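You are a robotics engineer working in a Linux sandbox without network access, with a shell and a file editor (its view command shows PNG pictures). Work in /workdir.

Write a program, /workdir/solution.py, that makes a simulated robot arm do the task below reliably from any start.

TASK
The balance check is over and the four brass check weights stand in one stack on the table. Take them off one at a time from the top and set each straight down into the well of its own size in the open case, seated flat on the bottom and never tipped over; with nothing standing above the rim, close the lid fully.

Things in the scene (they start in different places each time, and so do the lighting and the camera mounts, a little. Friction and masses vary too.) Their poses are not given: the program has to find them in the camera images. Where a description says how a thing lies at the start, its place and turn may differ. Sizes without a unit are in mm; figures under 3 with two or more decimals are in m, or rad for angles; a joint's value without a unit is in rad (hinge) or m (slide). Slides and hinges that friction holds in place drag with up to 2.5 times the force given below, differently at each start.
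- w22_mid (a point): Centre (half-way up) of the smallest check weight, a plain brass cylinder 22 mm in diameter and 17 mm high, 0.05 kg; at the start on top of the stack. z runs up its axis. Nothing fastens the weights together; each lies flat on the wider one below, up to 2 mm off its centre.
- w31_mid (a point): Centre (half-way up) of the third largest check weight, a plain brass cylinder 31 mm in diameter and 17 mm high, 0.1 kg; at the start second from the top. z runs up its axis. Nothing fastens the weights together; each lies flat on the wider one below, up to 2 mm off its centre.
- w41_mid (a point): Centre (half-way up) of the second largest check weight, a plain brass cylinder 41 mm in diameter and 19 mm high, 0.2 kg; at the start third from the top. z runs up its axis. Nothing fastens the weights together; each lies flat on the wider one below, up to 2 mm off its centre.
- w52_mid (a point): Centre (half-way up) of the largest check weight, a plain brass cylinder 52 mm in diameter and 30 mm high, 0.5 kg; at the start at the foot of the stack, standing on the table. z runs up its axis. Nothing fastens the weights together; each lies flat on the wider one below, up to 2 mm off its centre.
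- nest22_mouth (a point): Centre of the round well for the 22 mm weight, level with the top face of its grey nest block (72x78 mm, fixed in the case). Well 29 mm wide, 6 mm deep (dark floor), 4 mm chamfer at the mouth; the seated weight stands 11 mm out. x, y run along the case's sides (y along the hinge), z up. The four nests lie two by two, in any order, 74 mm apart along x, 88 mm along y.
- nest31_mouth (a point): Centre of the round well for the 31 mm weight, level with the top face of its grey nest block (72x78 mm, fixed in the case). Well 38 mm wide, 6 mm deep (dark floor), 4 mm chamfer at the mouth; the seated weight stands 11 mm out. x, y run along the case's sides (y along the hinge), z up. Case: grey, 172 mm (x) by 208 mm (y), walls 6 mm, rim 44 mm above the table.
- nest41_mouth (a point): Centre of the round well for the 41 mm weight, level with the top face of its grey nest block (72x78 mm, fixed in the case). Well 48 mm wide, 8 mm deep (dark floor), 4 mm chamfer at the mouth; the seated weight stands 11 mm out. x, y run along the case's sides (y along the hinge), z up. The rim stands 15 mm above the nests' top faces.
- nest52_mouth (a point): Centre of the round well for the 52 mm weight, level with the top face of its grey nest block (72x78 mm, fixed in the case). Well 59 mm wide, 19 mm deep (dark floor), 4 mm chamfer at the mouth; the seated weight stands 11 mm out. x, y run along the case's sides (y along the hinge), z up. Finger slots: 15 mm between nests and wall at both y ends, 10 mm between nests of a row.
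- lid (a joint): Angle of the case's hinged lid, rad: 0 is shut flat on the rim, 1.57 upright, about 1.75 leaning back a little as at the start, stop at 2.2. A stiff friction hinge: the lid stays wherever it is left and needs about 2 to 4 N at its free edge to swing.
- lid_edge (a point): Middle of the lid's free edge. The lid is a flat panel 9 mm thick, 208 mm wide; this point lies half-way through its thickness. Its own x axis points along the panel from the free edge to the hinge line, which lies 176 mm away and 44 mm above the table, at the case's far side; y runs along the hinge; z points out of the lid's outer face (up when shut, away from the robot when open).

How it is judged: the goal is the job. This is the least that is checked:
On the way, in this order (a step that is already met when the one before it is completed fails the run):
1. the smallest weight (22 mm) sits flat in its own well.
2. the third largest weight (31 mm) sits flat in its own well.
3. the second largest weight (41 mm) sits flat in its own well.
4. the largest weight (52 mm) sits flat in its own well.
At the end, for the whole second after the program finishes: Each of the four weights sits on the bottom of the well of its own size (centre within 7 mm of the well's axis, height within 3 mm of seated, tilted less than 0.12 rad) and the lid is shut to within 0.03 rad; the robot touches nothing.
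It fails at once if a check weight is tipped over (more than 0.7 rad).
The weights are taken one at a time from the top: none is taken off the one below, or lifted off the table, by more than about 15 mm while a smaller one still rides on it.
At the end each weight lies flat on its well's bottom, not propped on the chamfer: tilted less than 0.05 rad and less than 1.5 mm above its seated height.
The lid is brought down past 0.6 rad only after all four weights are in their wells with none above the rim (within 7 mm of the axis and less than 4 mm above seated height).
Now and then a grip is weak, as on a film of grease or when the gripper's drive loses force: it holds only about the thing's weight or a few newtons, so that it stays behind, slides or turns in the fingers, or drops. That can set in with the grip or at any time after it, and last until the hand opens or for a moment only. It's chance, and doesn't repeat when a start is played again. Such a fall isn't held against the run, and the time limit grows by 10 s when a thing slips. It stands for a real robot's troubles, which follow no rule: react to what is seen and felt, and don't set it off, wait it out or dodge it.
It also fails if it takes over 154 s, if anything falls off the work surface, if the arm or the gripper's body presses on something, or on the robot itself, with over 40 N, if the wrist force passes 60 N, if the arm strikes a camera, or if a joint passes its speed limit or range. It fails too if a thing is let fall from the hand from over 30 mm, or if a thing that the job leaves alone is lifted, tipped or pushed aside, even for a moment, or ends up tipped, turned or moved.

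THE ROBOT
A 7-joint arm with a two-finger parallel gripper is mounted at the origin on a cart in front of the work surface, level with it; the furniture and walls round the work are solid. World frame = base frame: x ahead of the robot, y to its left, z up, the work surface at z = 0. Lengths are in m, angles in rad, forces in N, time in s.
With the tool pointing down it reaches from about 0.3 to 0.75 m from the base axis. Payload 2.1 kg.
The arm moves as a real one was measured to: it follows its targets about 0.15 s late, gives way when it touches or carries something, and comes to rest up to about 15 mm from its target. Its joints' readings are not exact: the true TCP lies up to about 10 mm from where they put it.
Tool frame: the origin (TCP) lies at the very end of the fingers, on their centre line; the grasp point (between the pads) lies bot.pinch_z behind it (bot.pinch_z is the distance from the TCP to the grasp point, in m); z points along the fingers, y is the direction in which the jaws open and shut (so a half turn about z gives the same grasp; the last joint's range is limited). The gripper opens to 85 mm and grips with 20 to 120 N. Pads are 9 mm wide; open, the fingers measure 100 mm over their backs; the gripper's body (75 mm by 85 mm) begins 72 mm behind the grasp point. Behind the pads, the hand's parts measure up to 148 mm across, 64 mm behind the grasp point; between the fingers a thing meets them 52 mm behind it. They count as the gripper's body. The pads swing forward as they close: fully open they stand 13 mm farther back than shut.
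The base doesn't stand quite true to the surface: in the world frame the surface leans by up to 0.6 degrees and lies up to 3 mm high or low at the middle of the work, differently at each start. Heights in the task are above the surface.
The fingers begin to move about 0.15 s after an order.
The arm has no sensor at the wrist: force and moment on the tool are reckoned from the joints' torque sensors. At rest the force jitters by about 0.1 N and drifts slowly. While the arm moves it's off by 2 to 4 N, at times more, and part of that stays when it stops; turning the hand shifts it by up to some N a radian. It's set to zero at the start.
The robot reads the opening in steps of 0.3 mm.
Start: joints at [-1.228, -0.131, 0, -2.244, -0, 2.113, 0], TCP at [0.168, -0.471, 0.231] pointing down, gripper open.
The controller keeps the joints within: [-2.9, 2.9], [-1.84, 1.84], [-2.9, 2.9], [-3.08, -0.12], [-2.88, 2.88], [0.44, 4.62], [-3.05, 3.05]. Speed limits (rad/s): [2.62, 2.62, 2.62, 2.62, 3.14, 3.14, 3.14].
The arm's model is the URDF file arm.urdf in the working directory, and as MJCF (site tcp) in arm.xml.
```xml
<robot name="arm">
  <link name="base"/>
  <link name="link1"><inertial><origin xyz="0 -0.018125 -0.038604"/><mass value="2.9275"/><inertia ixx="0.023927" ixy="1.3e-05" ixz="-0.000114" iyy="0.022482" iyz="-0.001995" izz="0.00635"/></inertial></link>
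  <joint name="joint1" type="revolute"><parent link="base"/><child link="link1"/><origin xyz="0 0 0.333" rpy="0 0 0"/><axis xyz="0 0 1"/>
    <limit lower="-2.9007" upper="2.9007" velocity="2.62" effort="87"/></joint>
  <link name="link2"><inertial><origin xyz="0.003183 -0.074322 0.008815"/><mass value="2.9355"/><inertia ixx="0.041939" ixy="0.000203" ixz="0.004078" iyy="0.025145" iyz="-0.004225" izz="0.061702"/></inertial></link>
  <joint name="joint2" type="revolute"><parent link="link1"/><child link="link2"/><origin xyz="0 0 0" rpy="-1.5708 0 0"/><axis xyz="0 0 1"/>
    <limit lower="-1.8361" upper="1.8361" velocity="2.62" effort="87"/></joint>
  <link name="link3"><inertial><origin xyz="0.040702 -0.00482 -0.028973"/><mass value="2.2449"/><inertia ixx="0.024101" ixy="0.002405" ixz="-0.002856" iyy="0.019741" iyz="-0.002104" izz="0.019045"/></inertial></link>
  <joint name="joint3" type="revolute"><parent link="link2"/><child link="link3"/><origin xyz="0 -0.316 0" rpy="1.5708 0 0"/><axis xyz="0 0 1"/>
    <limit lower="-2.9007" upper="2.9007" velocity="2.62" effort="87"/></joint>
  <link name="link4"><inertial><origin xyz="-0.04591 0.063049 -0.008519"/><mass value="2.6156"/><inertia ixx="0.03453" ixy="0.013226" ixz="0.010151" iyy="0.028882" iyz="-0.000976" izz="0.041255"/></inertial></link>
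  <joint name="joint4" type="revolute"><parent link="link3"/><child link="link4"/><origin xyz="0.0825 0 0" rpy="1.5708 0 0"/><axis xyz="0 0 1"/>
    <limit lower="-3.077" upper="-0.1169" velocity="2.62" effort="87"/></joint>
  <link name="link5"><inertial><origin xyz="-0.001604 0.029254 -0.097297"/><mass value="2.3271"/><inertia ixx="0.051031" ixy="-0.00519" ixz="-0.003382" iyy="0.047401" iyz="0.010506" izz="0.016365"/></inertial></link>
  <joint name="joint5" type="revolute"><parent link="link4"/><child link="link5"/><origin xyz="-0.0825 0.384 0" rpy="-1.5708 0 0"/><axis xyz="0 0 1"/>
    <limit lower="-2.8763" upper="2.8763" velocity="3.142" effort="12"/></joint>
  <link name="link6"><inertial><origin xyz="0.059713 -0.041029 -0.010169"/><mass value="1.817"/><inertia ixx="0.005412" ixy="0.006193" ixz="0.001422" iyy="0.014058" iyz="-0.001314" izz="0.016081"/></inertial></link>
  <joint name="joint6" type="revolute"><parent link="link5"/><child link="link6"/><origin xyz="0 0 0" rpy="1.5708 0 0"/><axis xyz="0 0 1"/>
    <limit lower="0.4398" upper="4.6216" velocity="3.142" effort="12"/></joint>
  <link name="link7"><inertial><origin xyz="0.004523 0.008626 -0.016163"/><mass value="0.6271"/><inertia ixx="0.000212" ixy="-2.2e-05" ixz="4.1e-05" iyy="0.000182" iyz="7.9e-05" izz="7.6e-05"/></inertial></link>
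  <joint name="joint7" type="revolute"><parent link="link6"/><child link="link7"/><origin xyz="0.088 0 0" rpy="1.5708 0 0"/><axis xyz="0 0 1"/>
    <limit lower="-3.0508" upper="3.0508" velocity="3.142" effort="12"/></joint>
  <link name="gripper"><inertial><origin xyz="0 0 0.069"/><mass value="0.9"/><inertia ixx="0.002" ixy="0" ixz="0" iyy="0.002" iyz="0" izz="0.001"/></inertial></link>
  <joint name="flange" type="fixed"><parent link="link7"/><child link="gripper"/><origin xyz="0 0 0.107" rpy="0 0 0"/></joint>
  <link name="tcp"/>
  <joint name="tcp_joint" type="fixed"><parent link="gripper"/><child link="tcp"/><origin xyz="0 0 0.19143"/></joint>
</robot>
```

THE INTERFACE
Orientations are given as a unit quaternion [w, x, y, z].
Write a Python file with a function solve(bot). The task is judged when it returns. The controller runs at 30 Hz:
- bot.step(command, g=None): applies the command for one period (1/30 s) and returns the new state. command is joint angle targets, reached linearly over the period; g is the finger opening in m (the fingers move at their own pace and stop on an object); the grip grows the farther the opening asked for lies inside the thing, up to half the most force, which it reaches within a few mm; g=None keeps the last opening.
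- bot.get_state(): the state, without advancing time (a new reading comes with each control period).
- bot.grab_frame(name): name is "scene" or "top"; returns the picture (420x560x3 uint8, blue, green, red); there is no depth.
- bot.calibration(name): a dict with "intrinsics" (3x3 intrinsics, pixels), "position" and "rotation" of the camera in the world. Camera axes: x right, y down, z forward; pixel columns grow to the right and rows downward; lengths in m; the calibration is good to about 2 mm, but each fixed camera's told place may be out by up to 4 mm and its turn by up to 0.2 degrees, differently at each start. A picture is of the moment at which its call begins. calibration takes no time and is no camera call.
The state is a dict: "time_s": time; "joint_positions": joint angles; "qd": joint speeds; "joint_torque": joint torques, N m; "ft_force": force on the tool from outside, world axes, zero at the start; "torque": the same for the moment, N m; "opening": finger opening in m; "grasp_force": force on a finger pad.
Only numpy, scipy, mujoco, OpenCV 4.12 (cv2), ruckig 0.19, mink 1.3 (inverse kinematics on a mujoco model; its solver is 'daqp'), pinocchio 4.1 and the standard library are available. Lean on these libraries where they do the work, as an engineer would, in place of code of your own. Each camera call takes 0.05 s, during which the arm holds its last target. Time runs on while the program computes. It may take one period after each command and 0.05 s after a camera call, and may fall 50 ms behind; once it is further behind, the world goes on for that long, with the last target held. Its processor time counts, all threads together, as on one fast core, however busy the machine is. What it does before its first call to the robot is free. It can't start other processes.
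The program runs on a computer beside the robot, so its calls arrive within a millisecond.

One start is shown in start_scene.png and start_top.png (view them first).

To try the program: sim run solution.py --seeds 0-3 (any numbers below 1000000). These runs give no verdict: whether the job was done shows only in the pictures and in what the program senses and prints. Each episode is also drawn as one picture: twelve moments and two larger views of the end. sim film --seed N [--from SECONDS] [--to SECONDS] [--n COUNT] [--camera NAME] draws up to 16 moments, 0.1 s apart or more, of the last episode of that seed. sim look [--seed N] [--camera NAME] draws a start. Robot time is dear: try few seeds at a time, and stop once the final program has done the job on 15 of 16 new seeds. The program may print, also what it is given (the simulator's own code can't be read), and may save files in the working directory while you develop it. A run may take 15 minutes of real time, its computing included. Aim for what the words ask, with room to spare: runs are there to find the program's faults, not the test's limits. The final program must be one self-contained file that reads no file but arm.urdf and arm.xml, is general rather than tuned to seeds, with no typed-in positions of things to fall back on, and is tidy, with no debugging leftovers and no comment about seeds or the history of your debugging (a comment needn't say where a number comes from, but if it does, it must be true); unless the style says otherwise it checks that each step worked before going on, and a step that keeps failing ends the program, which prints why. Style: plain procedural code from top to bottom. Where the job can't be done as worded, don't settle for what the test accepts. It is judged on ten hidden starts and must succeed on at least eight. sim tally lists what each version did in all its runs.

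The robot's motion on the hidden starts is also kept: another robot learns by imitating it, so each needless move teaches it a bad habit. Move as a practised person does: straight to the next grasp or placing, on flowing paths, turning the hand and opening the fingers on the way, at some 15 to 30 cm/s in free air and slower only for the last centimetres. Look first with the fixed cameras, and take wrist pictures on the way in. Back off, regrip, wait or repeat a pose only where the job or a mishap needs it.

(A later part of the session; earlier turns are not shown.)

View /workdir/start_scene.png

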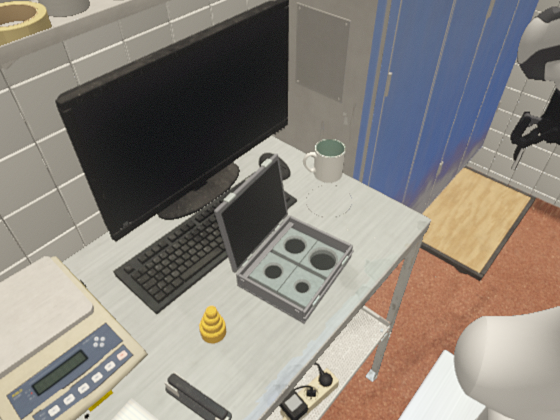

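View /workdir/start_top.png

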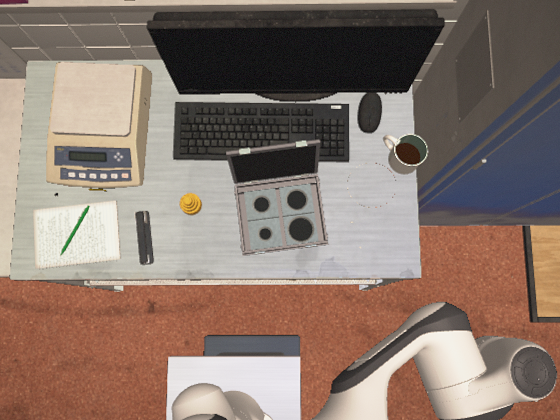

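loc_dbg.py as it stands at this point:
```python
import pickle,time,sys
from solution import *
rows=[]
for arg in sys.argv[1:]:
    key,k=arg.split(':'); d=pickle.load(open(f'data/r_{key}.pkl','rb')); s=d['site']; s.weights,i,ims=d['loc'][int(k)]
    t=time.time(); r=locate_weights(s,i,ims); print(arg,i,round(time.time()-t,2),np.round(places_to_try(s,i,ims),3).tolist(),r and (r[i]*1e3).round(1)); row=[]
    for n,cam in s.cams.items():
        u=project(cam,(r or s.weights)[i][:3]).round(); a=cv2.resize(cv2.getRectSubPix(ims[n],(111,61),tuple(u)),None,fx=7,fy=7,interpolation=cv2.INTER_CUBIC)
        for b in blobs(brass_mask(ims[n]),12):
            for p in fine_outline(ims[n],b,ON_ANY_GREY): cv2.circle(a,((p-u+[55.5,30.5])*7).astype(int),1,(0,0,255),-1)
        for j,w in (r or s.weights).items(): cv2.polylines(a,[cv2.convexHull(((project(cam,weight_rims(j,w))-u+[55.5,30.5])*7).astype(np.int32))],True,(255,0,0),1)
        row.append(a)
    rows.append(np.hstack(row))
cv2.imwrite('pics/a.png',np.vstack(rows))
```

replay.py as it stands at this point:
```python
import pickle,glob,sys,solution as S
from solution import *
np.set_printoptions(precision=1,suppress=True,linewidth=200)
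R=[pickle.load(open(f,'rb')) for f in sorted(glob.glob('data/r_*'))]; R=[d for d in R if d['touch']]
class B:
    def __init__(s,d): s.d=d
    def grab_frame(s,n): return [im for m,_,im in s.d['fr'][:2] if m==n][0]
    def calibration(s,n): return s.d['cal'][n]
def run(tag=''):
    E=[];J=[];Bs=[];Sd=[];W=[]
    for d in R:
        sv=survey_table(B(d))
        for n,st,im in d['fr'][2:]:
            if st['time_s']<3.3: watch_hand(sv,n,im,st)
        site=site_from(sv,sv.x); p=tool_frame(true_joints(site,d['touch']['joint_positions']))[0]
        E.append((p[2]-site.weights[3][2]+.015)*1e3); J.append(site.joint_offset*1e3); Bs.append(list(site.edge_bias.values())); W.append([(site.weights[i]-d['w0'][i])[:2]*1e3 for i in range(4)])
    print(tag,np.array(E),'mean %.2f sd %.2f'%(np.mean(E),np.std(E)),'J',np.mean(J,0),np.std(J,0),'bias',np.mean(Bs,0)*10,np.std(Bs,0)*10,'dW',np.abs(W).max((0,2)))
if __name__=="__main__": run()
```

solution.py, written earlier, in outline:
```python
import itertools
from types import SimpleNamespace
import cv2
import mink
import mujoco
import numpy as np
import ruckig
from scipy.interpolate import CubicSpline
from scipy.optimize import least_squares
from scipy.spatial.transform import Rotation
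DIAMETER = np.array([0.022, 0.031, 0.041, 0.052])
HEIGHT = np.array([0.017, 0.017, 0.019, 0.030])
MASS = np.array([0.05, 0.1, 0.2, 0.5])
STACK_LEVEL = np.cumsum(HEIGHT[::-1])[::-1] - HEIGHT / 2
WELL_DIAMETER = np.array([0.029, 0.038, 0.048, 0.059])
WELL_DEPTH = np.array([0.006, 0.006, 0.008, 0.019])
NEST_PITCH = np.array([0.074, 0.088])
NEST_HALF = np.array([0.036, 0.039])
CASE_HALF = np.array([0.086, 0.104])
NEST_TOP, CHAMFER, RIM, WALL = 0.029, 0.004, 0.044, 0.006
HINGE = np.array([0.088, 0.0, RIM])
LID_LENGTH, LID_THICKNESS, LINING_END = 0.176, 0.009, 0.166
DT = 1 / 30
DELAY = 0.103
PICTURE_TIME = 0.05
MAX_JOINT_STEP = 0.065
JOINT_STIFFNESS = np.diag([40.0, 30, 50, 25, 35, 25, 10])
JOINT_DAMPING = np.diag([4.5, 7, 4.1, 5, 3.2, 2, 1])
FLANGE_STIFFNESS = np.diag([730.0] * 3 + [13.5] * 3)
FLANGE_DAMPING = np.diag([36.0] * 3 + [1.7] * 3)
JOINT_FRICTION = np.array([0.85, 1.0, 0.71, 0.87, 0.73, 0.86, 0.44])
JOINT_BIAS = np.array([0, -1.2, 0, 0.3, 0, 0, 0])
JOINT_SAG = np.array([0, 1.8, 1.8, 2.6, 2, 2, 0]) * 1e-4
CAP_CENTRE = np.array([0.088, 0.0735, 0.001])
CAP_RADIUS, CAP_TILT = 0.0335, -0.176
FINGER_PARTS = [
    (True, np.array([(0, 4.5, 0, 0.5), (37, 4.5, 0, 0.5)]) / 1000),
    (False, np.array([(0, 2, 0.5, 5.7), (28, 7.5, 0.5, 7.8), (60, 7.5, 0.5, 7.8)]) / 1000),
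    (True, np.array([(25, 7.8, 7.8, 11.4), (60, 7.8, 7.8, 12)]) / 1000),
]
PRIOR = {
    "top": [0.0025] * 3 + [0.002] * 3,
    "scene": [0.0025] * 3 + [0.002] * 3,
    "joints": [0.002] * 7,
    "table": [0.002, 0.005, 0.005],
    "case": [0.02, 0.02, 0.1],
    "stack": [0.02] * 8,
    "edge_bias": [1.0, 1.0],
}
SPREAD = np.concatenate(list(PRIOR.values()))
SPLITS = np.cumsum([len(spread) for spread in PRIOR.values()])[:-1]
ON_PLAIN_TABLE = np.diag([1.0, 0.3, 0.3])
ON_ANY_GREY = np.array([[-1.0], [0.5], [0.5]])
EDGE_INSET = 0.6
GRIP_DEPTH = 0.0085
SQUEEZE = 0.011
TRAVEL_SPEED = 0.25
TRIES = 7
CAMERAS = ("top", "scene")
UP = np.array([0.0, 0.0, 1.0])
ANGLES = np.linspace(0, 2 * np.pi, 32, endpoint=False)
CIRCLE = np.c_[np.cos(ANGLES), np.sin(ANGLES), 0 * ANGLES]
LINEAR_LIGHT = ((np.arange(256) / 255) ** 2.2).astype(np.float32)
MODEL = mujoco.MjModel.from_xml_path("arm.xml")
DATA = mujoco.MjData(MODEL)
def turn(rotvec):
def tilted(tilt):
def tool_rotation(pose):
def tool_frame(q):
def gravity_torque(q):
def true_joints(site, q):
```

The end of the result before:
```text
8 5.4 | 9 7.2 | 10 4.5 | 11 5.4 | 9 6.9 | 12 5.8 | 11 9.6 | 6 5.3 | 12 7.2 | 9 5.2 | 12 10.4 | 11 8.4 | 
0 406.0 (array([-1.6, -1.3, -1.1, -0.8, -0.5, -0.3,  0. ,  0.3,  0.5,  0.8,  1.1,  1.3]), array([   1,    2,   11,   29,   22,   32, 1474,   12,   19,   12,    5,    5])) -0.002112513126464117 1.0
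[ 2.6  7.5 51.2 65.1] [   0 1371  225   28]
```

```bash
cd /workdir; awk 'length>120{print FILENAME": "FNR}' solution.py; python -m pyflakes solution.py 2>/dev/null; sed -n '/^# -* keeping clear/,$p' solution.py
```

```bash
cd /workdir; sim run solution.py --seeds 100-103
```

```text
# ---------------------------------------------------------------- keeping clear

def lid_points(site):
    along, out, across = np.meshgrid(np.linspace(0, LID_LENGTH, 12), [0, LID_THICKNESS],
                                     np.linspace(-CASE_HALF[1], CASE_HALF[1], 15))
    return in_world(site, lid_point(site.lid_angle, along, out, across).reshape(-1, 3))


def surface_points(site, without):
    """Points on the upper surfaces of the case and of all weights but one."""
    xy = np.stack(np.meshgrid(*(np.linspace(-half, half, 70) for half in CASE_HALF)), axis=-1).reshape(-1, 2)
    z = np.where(np.any(np.abs(xy) > CASE_HALF - WALL, axis=1), RIM, WALL)
    for i, well in enumerate(site.wells):
        beyond = np.linalg.norm(xy - well, axis=1) - WELL_DIAMETER[i] / 2
        nest = NEST_TOP - np.where(beyond < 0, WELL_DEPTH[i], np.maximum(CHAMFER - beyond, 0))
        z = np.where(np.all(np.abs(xy - well) < NEST_HALF, axis=1), nest, z)
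    others = [weight_rims(i, weight) for i, weight in site.weights.items() if i != without]
    return np.vstack([in_world(site, np.c_[xy, z]), *others])


def clearance(pose, opening, points):
    """Least distance from the points to the hand, negative inside; the space between the fingers counts as hand."""
    local = (points - pose[:3]) @ tool_rotation(pose)
    # The wrist has a handle that sticks out to one side.
    handle = np.maximum(np.linalg.norm(local[:, :2] - 0.042, axis=1) - 0.035, local[:, 2] + 0.203)
    local[:, :2] = np.abs(local[:, :2])
    jaw, tip = opening / 2, tip_setback(opening)
    # Half width, half span and start behind the TCP of: blades, ribs, links, knuckles, body, wrist.
    boxes = np.array([(0.004, jaw + 0.006, tip), (0.009, jaw + 0.013, tip + 0.022),
                      (0.024, min(jaw + 0.045, 0.08), tip + 0.042), (0.026, 0.08, 0.075),
                      (0.044, 0.05, 0.088), (0.055, 0.055, 0.19)])
    return np.vstack([(local - boxes[:, None] * [1, 1, -1]).max(axis=2), handle]).min(initial=1.0)


def route(arm, site, pose):
    """Poses that lead to `pose`: straight, or in a bow toward the robot if the lid is in the way."""
    lid = lid_points(site)

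    def gaps(poses):
        curve = curve_through([arm.goal, *poses])
        return [clearance(p, arm.opening, lid) for p in curve(np.linspace(0, curve.x[-1], 21))]

    straight = gaps([pose])
    needed = min(0.012, straight[0] - 0.002, straight[-1] - 0.002)
    if min(straight) >= needed:
        return [pose]
    back = -np.r_[site.case_axes[:, 0], 0, 0, 0]
    tightest = np.clip(np.argmin(straight) / (len(straight) - 1), 0.25, 0.75)
    # A wide bow through the tightest place, or else one that swings out close to that end of the way.
    shares = [tightest], [0.1, 0.5] if tightest < 0.5 else [0.5, 0.9], [0.03, 0.97]
    tried = []
    for along, bow in itertools.product(shares, np.arange(0.015, 0.125, 0.015)):
        poses = [arm.goal + share * (pose - arm.goal) + bow * back for share in along] + [pose]
        tried.append((min(gaps(poses)), poses))
        if tried[-1][0] >= needed:
            break
    gap, poses = max(tried, key=lambda way: way[0])
    if gap < min(needed, 0):
        raise RuntimeError("there is no clear way past the lid")
    return poses


def first_with_room(site, i, grips):
    """The first grip, given as (pose, width gripped, play), that leaves the hand room; or else the least cramped."""
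    lid, surfaces = lid_points(site), surface_points(site, i)
    tried = []
    for pose, width, play in grips:
        near = surfaces[np.linalg.norm(surfaces[:, :2] - pose[:2], axis=1) < 0.12]
        room = min(clearance(pose, width + play, near), clearance(pose, width + play, lid) - 0.004)
        tried.append(SimpleNamespace(pose=pose, width=width, opening=width + play, room=room))
        if room > 0.001:
            break
    if not tried or max(grip.room for grip in tried) < -0.006:
        raise RuntimeError(f"the hand has no room to handle the {name_of(i)}")
    return max(tried, key=lambda grip: grip.room)


def on_its_side(site, i):
    return np.linalg.norm(site.weights[i][3:]) > 0.85


def standing_grips(site, i, missed_yaws):
    """Grips on the top of a weight, plainest first: along its axis, wide open, jaws along the hinge."""
    centre, tilt = site.weights[i][:3], site.weights[i][3:]
    tilt = tilt * (np.linalg.norm(tilt) > 0.1) * min(1, 0.5 / (np.linalg.norm(tilt) + 1e-9))
    yaws = site.case_yaw + np.pi / 12 * np.array([0, -1, 1, -2, 2, -3, 3, -4, 4, -5, 5, -6])
    yaws = [yaw for yaw in yaws if all(abs(yaw - missed) > 0.3 for missed in missed_yaws[-2:])]
    for share, depth, play, yaw in itertools.product((1, 0), (GRIP_DEPTH, 0.006), (0.02, 0.008), yaws):
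        rise = HEIGHT[i] / 2 - depth - tip_setback(DIAMETER[i])
        yield np.r_[centre + rise * tilted(share * tilt)[:, 2], share * tilt, yaw], DIAMETER[i], play


def lying_grips(site, i):
    """Grips on a toppled weight: across it, leaning toward an end, or failing that on its two flat faces.

    The end it was being carried toward is most likely its top, so that one comes first.
    """
    centre, axis = site.weights[i][:3], tilted(site.weights[i][3:])[:, 2]
    heading = np.arctan2(axis[1], axis[0]) + np.pi * (axis @ (seat(site, i) - site.stack) < 0)
    yaw = (heading + np.pi / 2) % np.pi - np.pi / 2
    for side, lean, play in itertools.product((1, -1), (0.55, 0.4, 0.25), (0.014, 0.007)):
        tilt = side * lean * np.array([-np.sin(heading), np.cos(heading)])
        # Leaning far toward the robot or away from it would cramp the arm or take the wrist beyond the case.
        if abs(tilt[1]) < 0.3:
            past_middle = 0.004 + tip_setback(DIAMETER[i])
            yield np.r_[centre - past_middle * tilted(tilt)[:, 2], tilt, yaw], DIAMETER[i], play
    for play in (0.016, 0.008):
        yield np.r_[centre + 0.15 * DIAMETER[i] * UP, 0, 0, heading % np.pi - np.pi / 2], HEIGHT[i], play


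def plan_grip(site, i, missed_yaws=()):
    grips = lying_grips(site, i) if on_its_side(site, i) else standing_grips(site, i, missed_yaws)
    return first_with_room(site, i, grips)


def travel_height(site, leaving=None):
    """Height at which fingertips or a carried weight clear all but the lid and the stack being left."""
    tops = [weight_rims(i, weight)[:, 2].max() for i, weight in site.weights.items()
            if leaving is None or np.linalg.norm(weight[:2] - leaving[:2]) > 0.015]
    return max([site.case_origin[2] + RIM + 0.002, *tops]) + 0.014


def over_grip(site, grip):
    """The pose from which the hand goes in along its own axis."""
    axis = tilted(grip.pose[3:5])[:, 2]
    return grip.pose + np.r_[axis * (travel_height(site) - grip.pose[2]) / axis[2], 0, 0, 0]


# ---------------------------------------------------------------- finding a weight again

def name_of(i):
    return f"{DIAMETER[i] * 1000:.0f} mm weight"


def stray_brass(image, cam, weights):
    """Blobs of unmistakable brass outside the given weights."""
    mask = brass_mask(image, saturation=115)
    for i, weight in weights.items():
        hull = cv2.convexHull(np.round(project(cam, weight_rims(i, weight))).astype(np.int32))
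        cv2.fillConvexPoly(mask, hull, 0)
        cv2.polylines(mask, [hull], True, 0, 2)
    return blobs(mask, 5)


def upright_tilt(tilt):
    """The least tilt that gives a cylinder the same axis."""
    axis = tilted(tilt)[:, 2]
    axis *= np.sign(axis[2])
    return np.cross(UP, axis)[:2] / np.sinc(np.arccos(min(axis[2], 1)) / np.pi)


def places_to_try(site, i, images):
    """Where weight i was last known, and wherever both cameras show brass that the others do not explain."""
    others = {k: weight for k, weight in site.weights.items() if k != i}
    places = [site.weights[i][:3]]
    for above, aside in itertools.product(*(stray_brass(images[name], site.cams[name], others) for name in CAMERAS)):
        ends = [on_plane(site.cams["top"], above.mean(axis=0), site.case_origin[2] + z) for z in (0.005, 0.09)]
        line = np.linspace(*ends, 45)
        gaps = np.linalg.norm(project(site.cams["scene"], line) - aside.mean(axis=0), axis=1)
        if gaps.min() < 7 and cv2.contourArea(above) < 700 and np.linalg.norm(ends[0] - places[0]) < 0.25:
            places.append(line[gaps.argmin()])
    return places


def locate_weights(site, i, images):
    """Fit the weights to the brass outlines: weight i freely, the others with a small shift.  None if it fails."""
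    places = places_to_try(site, i, images)
    outlines = {}
    for name, cam in site.cams.items():
        spots = project(cam, np.array(places + [weight[:3] for weight in site.weights.values()]))
        near = [fine_outline(images[name], blob, ON_ANY_GREY) for blob in blobs(brass_mask(images[name]), 12)
                if max(cv2.pointPolygonTest(blob, tuple(spot), True) for spot in spots) > -4]
        outlines[name] = np.vstack([np.zeros((0, 2)), *near])

    def arranged(x):
        weights = {k: weight + np.r_[x[5 + 2 * k:7 + 2 * k], 0, 0, 0] for k, weight in site.weights.items()}
        return weights | {i: x[:5]}

    def distances(weights, name):
        return outline_distance(site, name, outlines[name], weights) + EDGE_INSET

    def misfit(x, place, tilt_spread):
        d = discount_hidden(np.concatenate([distances(arranged(x), name) for name in CAMERAS]))
        return np.r_[3 * np.tanh(d / 3), (x[:3] - place) / 0.008, x[3:5] / tilt_spread, x[5:] / 0.003]

    def best_fit(tilts, tilt_spread):
        fits = [least_squares(misfit, np.r_[place, tilt, np.zeros(8)], args=(place, tilt_spread), loss="soft_l1",
                              f_scale=0.5, x_scale=[0.002] * 3 + [0.2] * 2 + [0.002] * 8, max_nfev=12)
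                for place in places for tilt in tilts]
        return min(fits, key=lambda fit: fit.cost)

    flat, free = best_fit([(0, 0)], 0.005), best_fit([(0, 0), (1.4, 0), (0, 1.4), (1, 1), (1, -1)], 2.0)
    leaning = free.cost < flat.cost - 1.5 and np.linalg.norm(upright_tilt(free.x[3:5])) > 0.25
    weights = arranged(free.x if leaning else flat.x)
    weights[i] = np.r_[weights[i][:3], upright_tilt(weights[i][3:])]
    own = [np.sum(np.abs(distances({i: weights[i]}, name)) < 0.6) for name in CAMERAS]
    unexplained = sum(np.sum(np.abs(distances(weights, name) - 4) < 2.5) for name in CAMERAS)
    return weights if sum(own) >= 14 and unexplained <= 8 else None


def look_for(arm, site, i):
    """Swing the arm out of the cameras' way and find weight i."""
    move(arm, site, at_height(arm.goal + reading_error(arm, site, arm.goal), travel_height(site) + 0.02), blend=0.25)
    x, y = site.weights[i][:2]
    bearing = max(np.arctan2(y, x) - 0.7, np.arctan2(arm.home[1], arm.home[0]))
    aside = np.array([0.4 * np.cos(bearing), 0.4 * np.sin(bearing), 0.18, 0, 0, (bearing + site.case_yaw) / 2])
    for pose in (aside, arm.home):
        move(arm, site, route(arm, site, pose))
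        weights = locate_weights(site, i, {name: picture(arm, name)[0] for name in CAMERAS})
        if weights:
            site.weights = weights
            return
    raise RuntimeError(f"the {name_of(i)} is not to be seen")


def lies_seated(site, i):
    offset = site.weights[i][:3] - seat(site, i)
    return np.linalg.norm(offset[:2]) < 0.003 and offset[2] < 0.003 and np.linalg.norm(site.weights[i][3:]) < 0.25


def looks_in_place(site, i, name, image):
    """Whether one picture shows weight i, mostly unhidden, within 3 mm of where it is believed to be."""
    cam, weight = site.cams[name], site.weights[i]
    top = weight[:3] + UP * HEIGHT[i] / 2
    metres_per_pixel = cam.axes[:, 2] @ (top - cam.position) / cam.K[0, 0]
    face = project(cam, top + (DIAMETER[i] / 2 - 0.004) * CIRCLE)
    for blob in blobs(brass_mask(image), 12):
        if np.mean([cv2.pointPolygonTest(blob, tuple(pixel), False) >= 0 for pixel in face]) > 0.75:
            beyond = outline_distance(site, name, fine_outline(image, blob, ON_ANY_GREY), {i: weight}) + EDGE_INSET
            return np.percentile(beyond, 92) * metres_per_pixel < 0.003
    return False


# ---------------------------------------------------------------- the job

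def approach_stack(arm, survey):
    """Go to the stack, calibrating from pictures of the hand on the way.  Returns the final layout."""
    site = site_from(survey, survey.x)
    grip = plan_grip(site, 0)
    arm.opening = grip.opening
    end = begin_stroke(arm, site, route(arm, site, at_height(grip.pose, travel_height(site) + 0.015)), TRAVEL_SPEED)
    wait(arm, 0.4)
    for name in itertools.cycle(CAMERAS):
        watch_hand(survey, name, *picture(arm, name))
        now = clock(arm)
        if now > end - 0.45 and len(survey.sightings) == 3:
            return site_from(survey, survey.x)
        if now > end + 1:
            raise RuntimeError("the cameras cannot make out the hand")
        wait(arm, 2.5 * DT)


def is_empty(arm, grip):
    """The fingers flex by some 4 mm on a weight; they only get near the opening asked for without one."""
    return arm.state["opening"] < grip.width - SQUEEZE + 0.003


def let_go(arm, opening):
    arm.opening = opening
    wait(arm, 0.6, until=lambda: arm.state["opening"] > opening - 0.003 and arm.state["grasp_force"] < 1)
    arm.load, arm.touching = 0.0, False


def pick(arm, site, i, grip):
    """Grip weight i where it is believed to lie.  Returns "held", "weak grip" or "missed"."""
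    arm.opening = grip.opening
    if np.linalg.norm(true_tcp(arm, site)[:2] - grip.pose[:2]) > 0.003:
        move(arm, site, route(arm, site, over_grip(site, grip)), blend=0.2)
    wait(arm, 0.6, until=lambda: arm.state["opening"] > grip.opening - 0.003)
    if move(arm, site, grip.pose, 0.1, stop=lambda: arm.held_up > 0.005):
        halt(arm)
        return "missed"
    arm.opening, arm.touching = grip.width - SQUEEZE, True
    firm = wait(arm, 0.7, until=lambda: arm.state["grasp_force"] > 30)
    arm.touching = False
    between = not is_empty(arm, grip) and arm.state["opening"] < grip.width + 0.003
    if firm and between:
        return "held"
    let_go(arm, grip.opening)
    return "weak grip" if between else "missed"


def carry(arm, site, i, grip):
    """Take the gripped weight to its well.  Returns "seated", "left behind", "dropped" or "not felt seated"."""
    def lost():
        return is_empty(arm, grip)

    origin = site.weights.pop(i)
    rise = (true_tcp(arm, site) - origin[:3]) @ tilted(grip.pose[3:5])[:, 2]
    hang = rise + HEIGHT[i] / 2
    seated = np.r_[seat(site, i) + rise * UP, 0, 0, site.case_yaw]
    lifted = at_height(grip.pose, max(travel_height(site) + hang, grip.pose[2] + 0.018))
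    over_well = at_height(seated, travel_height(site, leaving=origin) + hang)
    arm.load = 9.81 * MASS[i]
    dropped = (move(arm, site, lifted, 0.2, blend=0.2, stop=lost)
               or move(arm, site, route(arm, site, over_well), blend=0.25, stop=lost)
               or move(arm, site, at_height(seated, seated[2] + WELL_DEPTH[i] + 0.003), 0.12, blend=0.2, stop=lost))
    met = not dropped and press_down(arm, site, at_height(seated, seated[2] - 0.008), 0.025, 0.0015, stop=lost)
    tcp = true_tcp(arm, site)
    if lost():
        halt(arm)
        arm.load, arm.touching = 0.0, False
        stayed = np.linalg.norm(tcp[:2] - grip.pose[:2]) < 0.005
        site.weights[i] = origin if stayed else np.r_[tcp[:2], seat(site, i)[2], 0, 0]
        return "left behind" if stayed else "dropped"
    let_go(arm, DIAMETER[i] + 0.008)
    site.weights[i] = np.r_[seat(site, i), 0, 0]
    move(arm, site, at_height(seated, travel_height(site)), blend=0.3)
    return "seated" if met and abs(tcp[2] - seated[2]) < 0.002 else "not felt seated"


def stand_up(arm, site, i, grip):
    """Take the gripped, toppled weight to the table in front of the stack.

    Gripped across, it is swung far enough upright to settle on its base; gripped
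    by its faces, it is only laid down where there is room to grip it across.
    """
    def lost():
        return is_empty(arm, grip)

    site.weights.pop(i)
    toward_case = np.sign(site.case_origin[1] - site.stack[1])
    hand, height, outcome = [0, 0, 0], 0.65 * DIAMETER[i], "moved clear"
    if grip.width == DIAMETER[i]:
        lean = 1.1 - np.linalg.norm(grip.pose[3:5])
        top_side = np.sign(tilted(grip.pose[3:5])[:2, 2] @ tool_rotation(grip.pose)[:2, 0])
        hand, height, outcome = [-toward_case * lean, 0, -toward_case * top_side * np.pi / 2], 0.008, "stood up again"
    spots = [site.stack + [-ahead, -toward_case * aside, height] for aside in (0, 0.03) for ahead in (0.085, 0.07)]
    down = first_with_room(site, i, [(np.r_[spot, hand], grip.width, 0.014) for spot in spots])
    high = travel_height(site) + DIAMETER[i] / 2 + 0.015
    arm.load = 9.81 * MASS[i]
    if (move(arm, site, at_height(over_grip(site, grip), high), 0.15, blend=0.2, stop=lost)
            or move(arm, site, route(arm, site, at_height(down.pose, high)), 0.2, blend=0.2, stop=lost)
            or move(arm, site, at_height(down.pose, down.pose[2] + DIAMETER[i] / 2), 0.12, blend=0.2, stop=lost)):
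        halt(arm)
        outcome = "dropped"
    else:
        press_down(arm, site, at_height(down.pose, site.stack[2]), 0.025, 0.002)
    site.weights[i] = np.r_[true_tcp(arm, site)[:2], site.stack[2] + HEIGHT[i] / 2, 0, 0]
    let_go(arm, down.opening)
    return outcome


def over_lid(site):
    """Hand pose in front of the lid's free edge and a little higher."""
    return hand_over_case(site, lid_point(site.lid_angle, LID_LENGTH) + [-0.055, 0, 0.022])


def glance_back(arm, site, i):
    """Move on toward the next step and see from there whether weight i is seated."""
    pose = over_lid(site)
    if i < 3 and not lies_seated(site, i + 1):
        grip = plan_grip(site, i + 1)
        pose, arm.opening = over_grip(site, grip), grip.opening
    move(arm, site, route(arm, site, pose), blend=0.35)
    return any(looks_in_place(site, i, name, picture(arm, name)[0]) for name in CAMERAS)


def put_away(arm, site, i):
    missed_yaws = []
    for _ in range(TRIES):
        grip = plan_grip(site, i, missed_yaws)
        outcome = pick(arm, site, i, grip)
        if outcome == "held":
            outcome = (stand_up if on_its_side(site, i) else carry)(arm, site, i, grip)
        if outcome == "seated":
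            return
        print(f"{name_of(i)}: {outcome}")
        if outcome == "missed":
            missed_yaws.append(grip.pose[5])
        # A weight that slid in the fingers touches down early, yet may well be seated.
        if outcome == "not felt seated" and glance_back(arm, site, i):
            return
        if outcome not in ("weak grip", "left behind"):
            look_for(arm, site, i)
            if lies_seated(site, i):
                return
    raise RuntimeError(f"the {name_of(i)} is not in its well after {TRIES} tries")


def check_case(arm, site):
    """Rise toward the lid's edge, look at the weights from there and put right any that is out of place."""
    for _ in range(TRIES):
        move(arm, site, route(arm, site, over_lid(site)), blend=0.5)
        image, _ = picture(arm, "scene")
        for i in range(4):
            if not (lies_seated(site, i) and looks_in_place(site, i, "scene", image)):
                print(f"{name_of(i)}: not seen seated")
                look_for(arm, site, i)
                if not lies_seated(site, i):
                    put_away(arm, site, i)
                    break
        else:
            return
    raise RuntimeError("the weights cannot be confirmed in their wells")


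def shut_lid(arm, site):
    """Reach over the lid with shut fingers, draw it round its hinge and press it onto the rim."""
    def fingertip(angle):
        return hand_over_case(site, lid_point(angle, LID_LENGTH - 0.026, LID_THICKNESS + 0.003 * np.sin(angle)))

    arc = [fingertip(angle) for angle in np.linspace(site.lid_angle + 0.15, 0.08, 12)]
    shut, front = fingertip(0.0), over_lid(site)
    arm.opening = 0.0
    if np.linalg.norm(arm.goal[:3] - front[:3]) > 0.03:
        move(arm, site, route(arm, site, front), blend=0.4)
    move(arm, site, at_height(arc[0], front[2]), blend=0.3)
    if move(arm, site, arc[0], 0.15, blend=0.2, stop=lambda: arm.held_up > 0.008):
        raise RuntimeError("the fingers do not get behind the lid")
    free_trim = arm.trim
    move(arm, site, arc[1:], 0.17, blend=0.15)
    for give in (0.005, 0.01):
        press_down(arm, site, at_height(shut, shut[2] - 0.025), 0.03, give)
        gap = true_tcp(arm, site)[2] - shut[2]
        if gap < 0.003:
            break
    arm.trim, arm.touching = free_trim, False
    move(arm, site, at_height(shut, shut[2] + 0.06))
    wait(arm, 0.15)
    if abs(gap) > 0.0045:
        raise RuntimeError(f"the lid was felt {gap * 1000:+.0f} mm from shut")


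def solve(bot):
    try:
        survey = survey_table(bot)
        arm = start_arm(bot)
        site = approach_stack(arm, survey)
        for i in range(4):
            put_away(arm, site, i)
        check_case(arm, site)
        shut_lid(arm, site)
        print("done: four weights seated, lid shut")
    except RuntimeError as reason:
        print(f"stopped: {reason}")
```

```text
seed 100: ran (85.52 s, 6.63 s of it while the program computed)
  peaks (forces smoothed over 0.04 s; joint_speed as a share of its limit): {'wrist_N': 12.78, 'joint_speed': 0.25}
  printed:
    22 mm weight: not seen seated
    22 mm weight: not seen seated
    22 mm weight: not seen seated
    22 mm weight: not seen seated
    22 mm weight: not seen seated
    stopped: the 22 mm weight is not to be seen
seed 101: ran (39.15 s, 0.95 s of it while the program computed)
  peaks (forces smoothed over 0.04 s; joint_speed as a share of its limit): {'wrist_N': 16.88, 'joint_speed': 0.31}
  printed:
    22 mm weight: not seen seated
    done: four weights seated, lid shut
seed 102: ran (37.64 s, 0.92 s of it while the program computed)
  peaks (forces smoothed over 0.04 s; joint_speed as a share of its limit): {'wrist_N': 21.78, 'joint_speed': 0.32}
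  printed:
    22 mm weight: not seen seated
    done: four weights seated, lid shut
seed 103: ran (33.78 s, 0.25 s of it while the program computed)
  peaks (forces smoothed over 0.04 s; joint_speed as a share of its limit): {'wrist_N': 19.04, 'joint_speed': 0.39}
  printed:
    done: four weights seated, lid shut
seed 100 drawn, picture: /workdir/pics/film_40_100.png
seed 101 drawn, picture: /workdir/pics/film_40_101.png
seed 102 drawn, picture: /workdir/pics/film_40_102.png
seed 103 drawn, picture: /workdir/pics/film_40_103.png
4 run
```

```bash
cd /workdir; ./mk 0; sim run dev.py --seeds 100 | cut -c1-260
```

View /workdir/pics/film_40_100.png

```text
seed 100: ran (34.64 s, 1.64 s of it while the program computed)
  peaks (forces smoothed over 0.04 s; joint_speed as a share of its limit): {'wrist_N': 8.89, 'joint_speed': 0.21}
  printed:
    survey cpu 0.13 case [464.6  68. ] -0.19 stack [ 479.8 -208.9] lid 1.81
    2.39 kalman fTfTfTSfTSf joints [-0.3  0.2 -1.  -1.2  2.2 -1.4  0. ]
    3.62 pick 0 held [ 0.4 -0.1  0.5] 0.0 0.01 17.5 63 |6.59   press True [1.3 0.7 1.3] [-0.2  1.8  7.5]
    9.86 pick 1 held [ 0.3 -0.6  0.4] 0.0 0.011 26.8 62 |12.82   press True [0.5 0.4 0.4] [-1.3  1.2  7.6]
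    15.96 pick 2 held [ 0.4 -0.7  0.7] 0.0 0.014 37.0 62 |18.79   press True [ 1.5 -0.   1.2] [-1.   2.1  5.2]
    21.76 pick 3 held [ 0.5 -1.1  1.1] 0.0 0.084 47.9 65 |24.99   press True [0.8 0.1 3.7] [-0.6  1.   3.4]
    52 mm weight: not felt seated
    seat 3 True [ 0.2 -0.2] |seat 0 False [0.7 0.9] |22 mm weight: not seen seated
    29.49   locate 0 None cpu 0.56
    32.58   locate 0 None cpu 0.57
    stopped: the 22 mm weight is not to be seen
    end 32.58
    key 2485408
seed 100 drawn, picture: /workdir/pics/film_41_100.png
1 run
```

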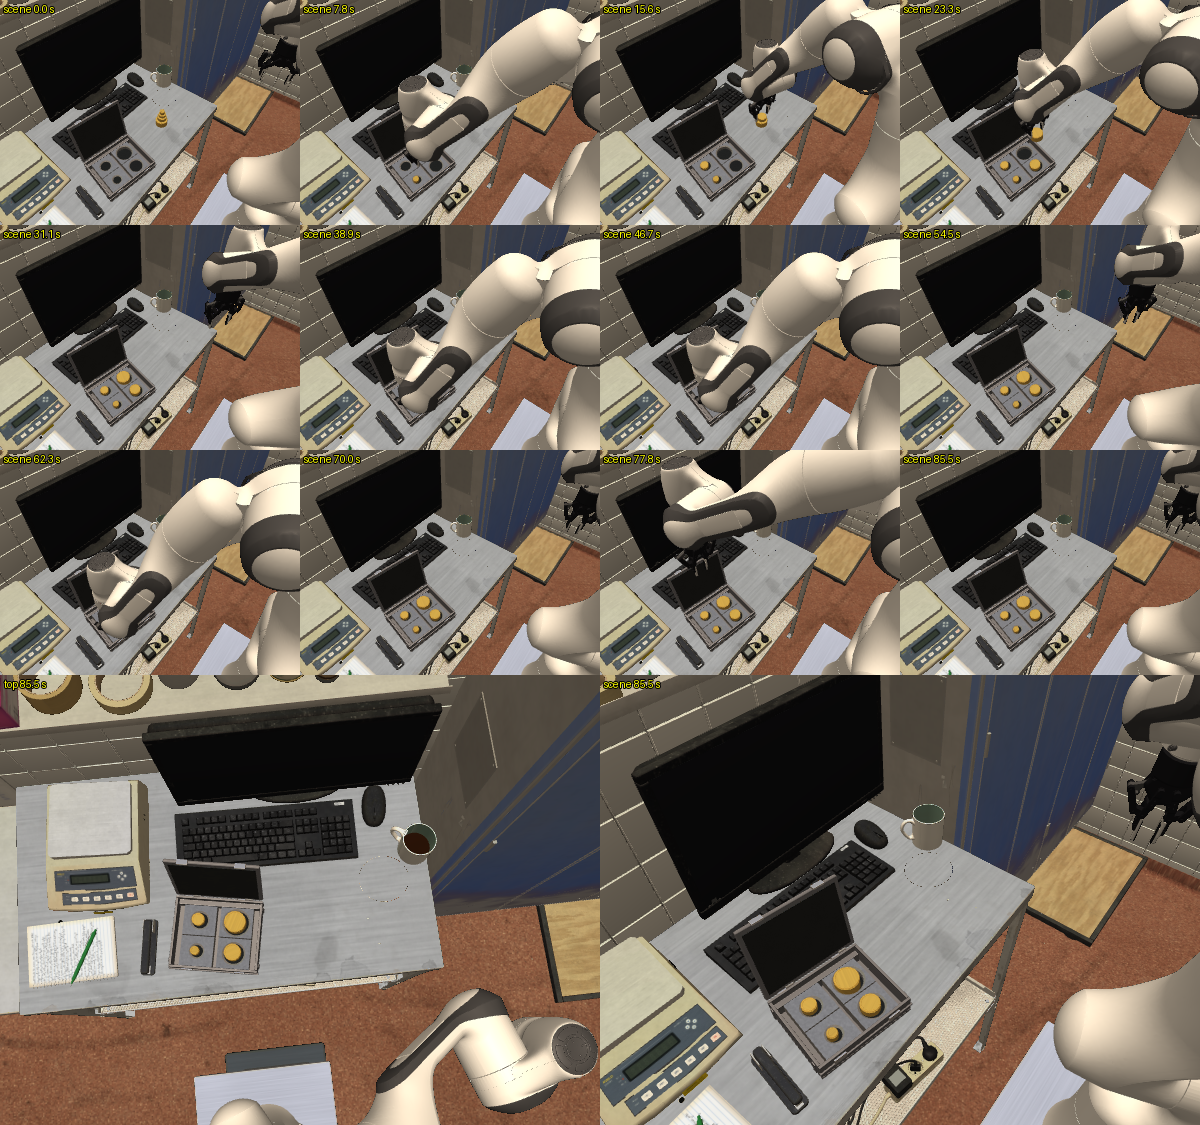

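```bash
cd /workdir; python loc_dbg.py 2485408:0 2485408:1; cat > v.py <<'E'
import pickle
from solution import *
d=pickle.load(open('data/r_2485408.pkl','rb')); s=d['site']; ims=d['loc'][0][2]; r=[]
for n,cam in s.cams.items():
    u=project(cam,s.case_origin+.03*UP).round(); a=cv2.getRectSubPix(ims[n],(111,91),tuple(u)); h=cv2.cvtColor(a,cv2.COLOR_BGR2HSV)
    r.append(cv2.resize(np.hstack([brass_mask(a),h[...,1],h[...,0]*5]),None,fx=5,fy=5,interpolation=0))
cv2.imwrite('pics/b.png',np.vstack(r))
E
python v.py
```

View /workdir/pics/a.png

View /workdir/pics/b.png

```text
2485408:0 0 0.56 [[0.438, 0.126, 0.03], [0.44, 0.129, 0.029]] None
2485408:1 0 0.56 [[0.438, 0.126, 0.03], [0.44, 0.129, 0.029]] None
```

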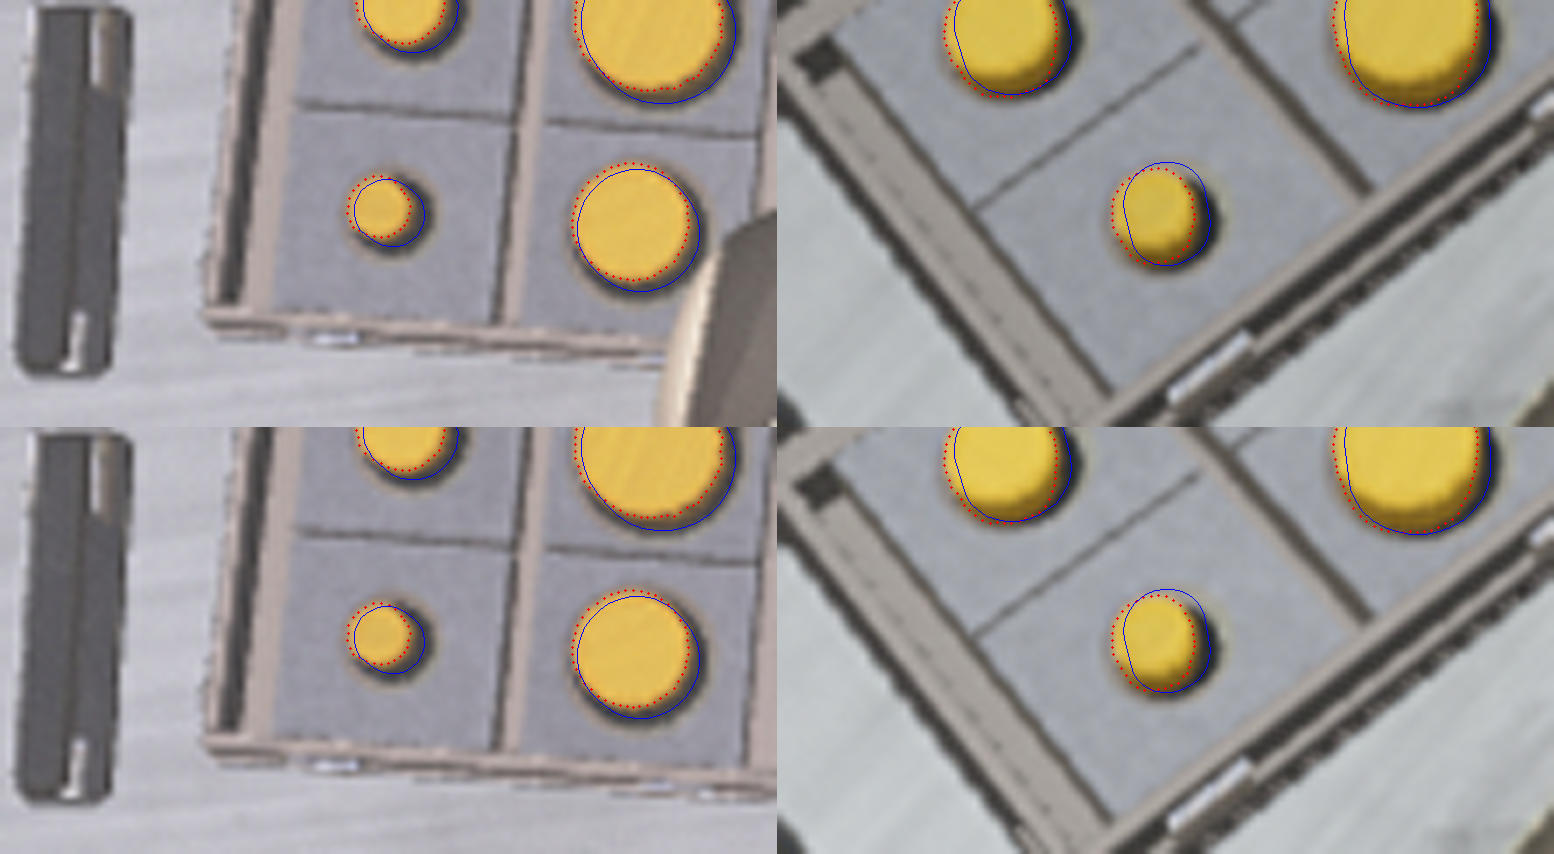

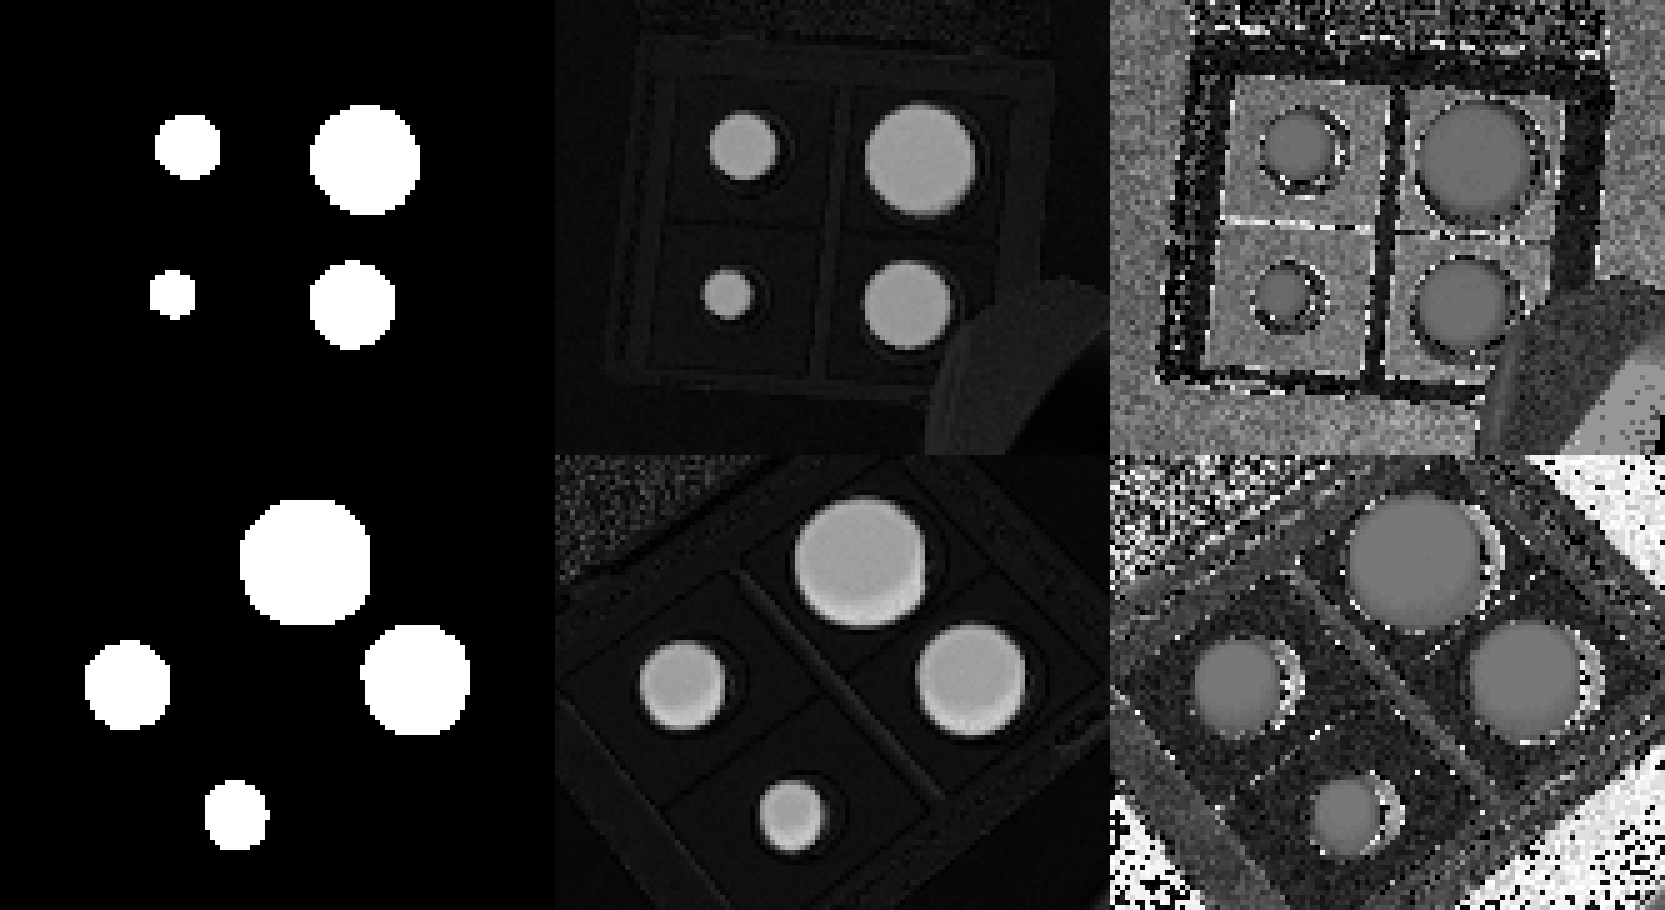

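```bash
cd /workdir; cat > v.py <<'E'
import pickle,glob
from solution import *
np.set_printoptions(precision=1,suppress=True,linewidth=200)
for f in sorted(glob.glob('data/r_*')):
    d=pickle.load(open(f,'rb')); s=d['site']
    c=[(st,im) for n,st,im in d['fr'] if n=='scene' and st['time_s']>20 and tool_frame(st['joint_positions'])[0][0]>.45]
    if not c: continue
    im=c[-1][1]; cam=s.cams['scene']; o=[]
    for i in range(4):
        w=np.r_[seat(s,i),0,0]; top=project(cam,w[:3]+UP*HEIGHT[i]/2)
        for b in blobs(brass_mask(im),12):
            if cv2.pointPolygonTest(b,tuple(top),False)>0:
                p=fine_outline(im,b,ON_ANY_GREY); p=p[p[:,1]<top[1]+3]
                r=least_squares(lambda x:np.r_[outline_distance(s,'scene',p,{i:w+np.r_[x[:2],0,0,0]*1e-3})-x[2],(x[2]+.5)*3],np.zeros(3)); o.append(r.x[:2])
    print(f[7:14],(s.case_origin[:2]*1e3),d['w0'][3][:2]*1e3,*o)
d=pickle.load(open('data/r_2485408.pkl','rb')); s=d['site']; s.weights,i,ims=d['loc'][0]
import solution,inspect
src=inspect.getsource(locate_weights).replace("    return weights if","    print(own,unexplained,flat.cost,free.cost,flat.nfev,free.x[3:5],[(weights[k]-site.weights[k])*1e3 for k in weights])\n    return weights if"); exec(src); locate_weights(s,i,ims)
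E
python v.py
```

```text
2462503 [ 466.7 -207.8] [518.2 -23.1] [0.3 0.3] [0.8 0.8] [0.  0.5] [0.4 0.8]
2485408 [466.5  76.4] [ 481.2 -202.3] [1.8 3.1] [1.3 2.9] [2.2 2.2] [0.9 2.9]
2513993 [ 464.8 -264.3] [541.3 -41. ] [2.  0.2] [1.2 0.2] [0.8 0.3] [-1.1  1.6]
2536783 [473.4 -55.3] [ 515.7 -270.2] [1.4 2.1] [1.2 1.6] [1.3 1.5] [1.4 2.1]
2572419 [ 477.6 -244.4] [492.1 -72.3] [0.5 0.7] [1. 2.] [0.3 1.2] [0.4 1.9]
2652073 [479.6  24. ] [ 459.4 -142.6] [0.6 1. ] [ 1.1 -0.1] [0.1 0.5] [-0.   1.2]
2697844 [503.9  68.5] [ 477.1 -200.9] [-0.   1.7] [1.  1.3] [1.1 0.9] [-0.4  1.9]
2816765 [504.4  67.9] [ 545.9 -232.4] [1.2 0.6] [0.9 1.5] [ 1.2 -0. ] [-0.2  0.5]
[np.int64(26), np.int64(37)] 9 24.05198207075662 23.966879202722723 7 [-0.  0.] [array([ 1.9,  3.2,  1.4,  0. , -0.1]), array([1.7, 3. , 0. , 0. , 0. ]), array([2.7, 2.3, 0. , 0. , 0. ]), array([1.4, 2.9, 0. , 0. , 0. ])]
```

```bash
cd /workdir; cat > v.py <<'E'
import pickle,glob,solution as S
from solution import *
from replay import B
KU=S.kalman_update
for f in sorted(glob.glob('data/r_*')):
    d=pickle.load(open(f,'rb'))
    if not [1 for l in d['log'] if l[0]['time_s']>20]: continue
    sv=survey_table(B(d)); obs=[]
    def ku(sv,name,marker,q,pixel,noise): obs.append((name,marker,q,pixel,noise)); return KU(sv,name,marker,q,pixel,noise)
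    S.kalman_update=ku
    for n,st,im in d['fr'][2:]:
        if st['time_s']<3.3: watch_hand(sv,n,im,st)
    L=d['log']; rel=[a[0] for a,b in zip(L,L[1:]) if a[0]['grasp_force']>30 and b[0]['grasp_force']<=30 and b[4]>a[0]['opening']]
    q=rel[0]['joint_positions']
    def g(x): s=site_from(sv,x); return (tool_frame(true_joints(s,q))[0]-seat(s,0))*1e3
    H=np.array([(g(sv.x+e*.01)-g(sv.x))/.01 for e in np.eye(len(sv.x))]).T
    s=site_from(sv,sv.x)
    res=[(o[3]-project(s.cams[o[0]],o[1](true_joints(s,o[2])))) for o in obs if o[4]>.3]
    late=[]
    for n,st,im in d['fr']:
        if st['time_s']>20:
            tq=true_joints(s,st['joint_positions']); p=see_cap(grey(im),s.cams[n],tq,n=='scene')
            if p is not None: late.append((n[0],(p-project(s.cams[n],cap_rim(tq).mean(0))).round(1)))
    print(f[7:14],g(sv.x),'sd',np.sqrt(np.diag(H@sv.covariance@H.T)),'finger res',np.mean(res,0)*10,res[-1]*10,late[:3])
E
python v.py
```

```text
2462503 [ 1.  -0.7 -0.7] sd [0.8 0.8 1.2] finger res [-0.   0.2] [-1.2  1.5] []
2485408 [1.4 0.7 1.8] sd [1.1 0.9 1.6] finger res [-1.1  0.9] [ 3.2 -1.6] [('t', array([-0.8,  0.9])), ('s', array([-2.4,  2.3])), ('t', array([-1.3, -1.2]))]
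Traceback (most recent call last):
  File "/workdir/v.py", line 14, in <module>
    q=rel[0]['joint_positions']
      ~~~^^^
IndexError: list index out of range
```

```bash
cd /workdir; cat > v.py <<'E'
import pickle,glob
from solution import *
np.set_printoptions(precision=1,suppress=True,linewidth=200)
for k in ('2485408','2697844'):
    d=pickle.load(open(f'data/r_{k}.pkl','rb')); s=d['site']
    for n,st,im in d['fr']:
            tq=true_joints(s,st['joint_positions']); p=see_cap(grey(im),s.cams[n],tq,n=='scene')
            if p is not None: print(n[0],round(st['time_s'],1),tool_frame(tq)[0]*1e3,(p-project(s.cams[n],cap_rim(tq).mean(0))),st['qd'][:4]*10)
E
python v.py
```

```text
t 1.1 [ 244.  -402.2  196.2] [ 0.1 -0.1] [ 4.3 -0.2  0.  -1.9]
t 1.4 [ 304.5 -351.7  174.9] [-0.1 -0. ] [ 4.4  1.   0.  -0.6]
t 1.8 [ 364.9 -301.6  152.8] [-0.  -0.1] [4.2 2.  0.  0.6]
s 2.0 [ 395.3 -276.7  142.4] [ 0.3 -0.2] [4.1 2.5 0.  1.3]
t 2.2 [ 425.7 -251.7  131.4] [0.  0.2] [3.9 3.  0.  1.9]
s 2.3 [ 455.5 -227.1  120.5] [-0.2  0.1] [3.3 3.  0.  2.2]
t 26.5 [533.   57.3 207.6] [-0.8  0.9] [ 0.7 -0.7  0.   4.6]
s 26.6 [536.5  60.4 222. ] [-2.4  2.3] [ 0.5 -0.4  0.   3.5]
t 29.4 [ 365.3 -162.5  179.8] [-1.3 -1.2] [ 0. -0.  0.  0.]
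s 29.4 [ 365.3 -162.5  179.8] [-2.7  1. ] [-0. -0. -0. -0.]
t 0.0 [ 167.  -467.3  223.7] [-0.2 -0.1] [0. 0. 0. 0.]
t 0.7 [ 185.6 -451.1  216.2] [-0.2 -0. ] [ 3.4 -1.3  0.  -2.6]
t 1.0 [ 242.7 -401.1  196.6] [-0.   0.1] [ 4.2 -0.4  0.  -2. ]
t 1.4 [ 301.7 -349.4  175.5] [ 0.1 -0. ] [ 4.4  0.8  0.  -0.8]
s 1.6 [ 331.2 -324.   164.7] [ 0.1 -0.1] [ 4.4  1.4  0.  -0.1]
t 1.8 [ 360.6 -298.2  153.7] [ 0.1 -0.1] [4.3 1.9 0.  0.4]
s 1.9 [ 390.2 -272.6  143.2] [-0. -0.] [4.2 2.4 0.  1.1]
t 2.1 [ 419.9 -247.   132.5] [0.  0.1] [4.  2.9 0.  1.7]
s 2.3 [ 449.1 -221.6  121.6] [-0. -0.] [3.5 3.  0.  2.1]
t 7.5 [ 309.2 -253.2  179.5] [ 0.2 -0.3] [0. 0. 0. 0.]
s 7.6 [ 309.2 -253.2  179.5] [-0.4  0.1] [-0.  0.  0.  0.]
t 17.5 [ 162.1 -365.3  179.9] [ 0.3 -0.3] [ 0.  0.  0. -0.]
t 26.6 [ 161.5 -365.6  179.9] [ 0.4 -0.3] [ 0.  0.  0. -0.]
t 35.9 [ 162.  -365.4  179.9] [ 0.3 -0.3] [ 0.  0.  0. -0.]
t 42.8 [ 162.9 -365.   179.8] [ 0.4 -0.4] [-0. -0. -0.  0.]
t 56.5 [ 156.6 -368.3  180. ] [ 0.3 -0.4] [-0. -0. -0.  0.]
t 70.0 [ 300.4 -263.5  179.9] [ 0.3 -0.3] [0. 0. 0. 0.]
s 70.1 [ 300.4 -263.5  179.9] [-0.3  0.1] [-0.  0.  0.  0.]
t 84.1 [ 325.6 -231.7  179.6] [ 0.2 -0.3] [ 0. -0.  0.  0.]
s 84.2 [ 325.7 -231.6  179.6] [-0.8  0. ] [0. 0. 0. 0.]
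t 91.6 [ 483.2 -174.2   63.2] [-0.1  0.1] [-3.8  0.6 -0.   0.8]
t 96.5 [ 309.1 -253.3  179.7] [ 0.2 -0.4] [0. 0. 0. 0.]
s 96.6 [ 309.1 -253.3  179.7] [-0.4  0. ] [-0. -0.  0. -0.]
s 104.9 [546.8  74.7 186.8] [-0.5 -0.2] [-1.6  0.3 -0.   6.3]
t 108.1 [ 316.2 -244.2  179.4] [ 0.2 -0.3] [ 0. -0.  0.  0.]
s 108.2 [ 316.2 -244.2  179.4] [-0.3  0.1] [-0.  0. -0.  0.]
s 114.6 [561.9  43.2 174. ] [-0.3 -0.3] [ 0.8 -1.3  0.   4.9]
```

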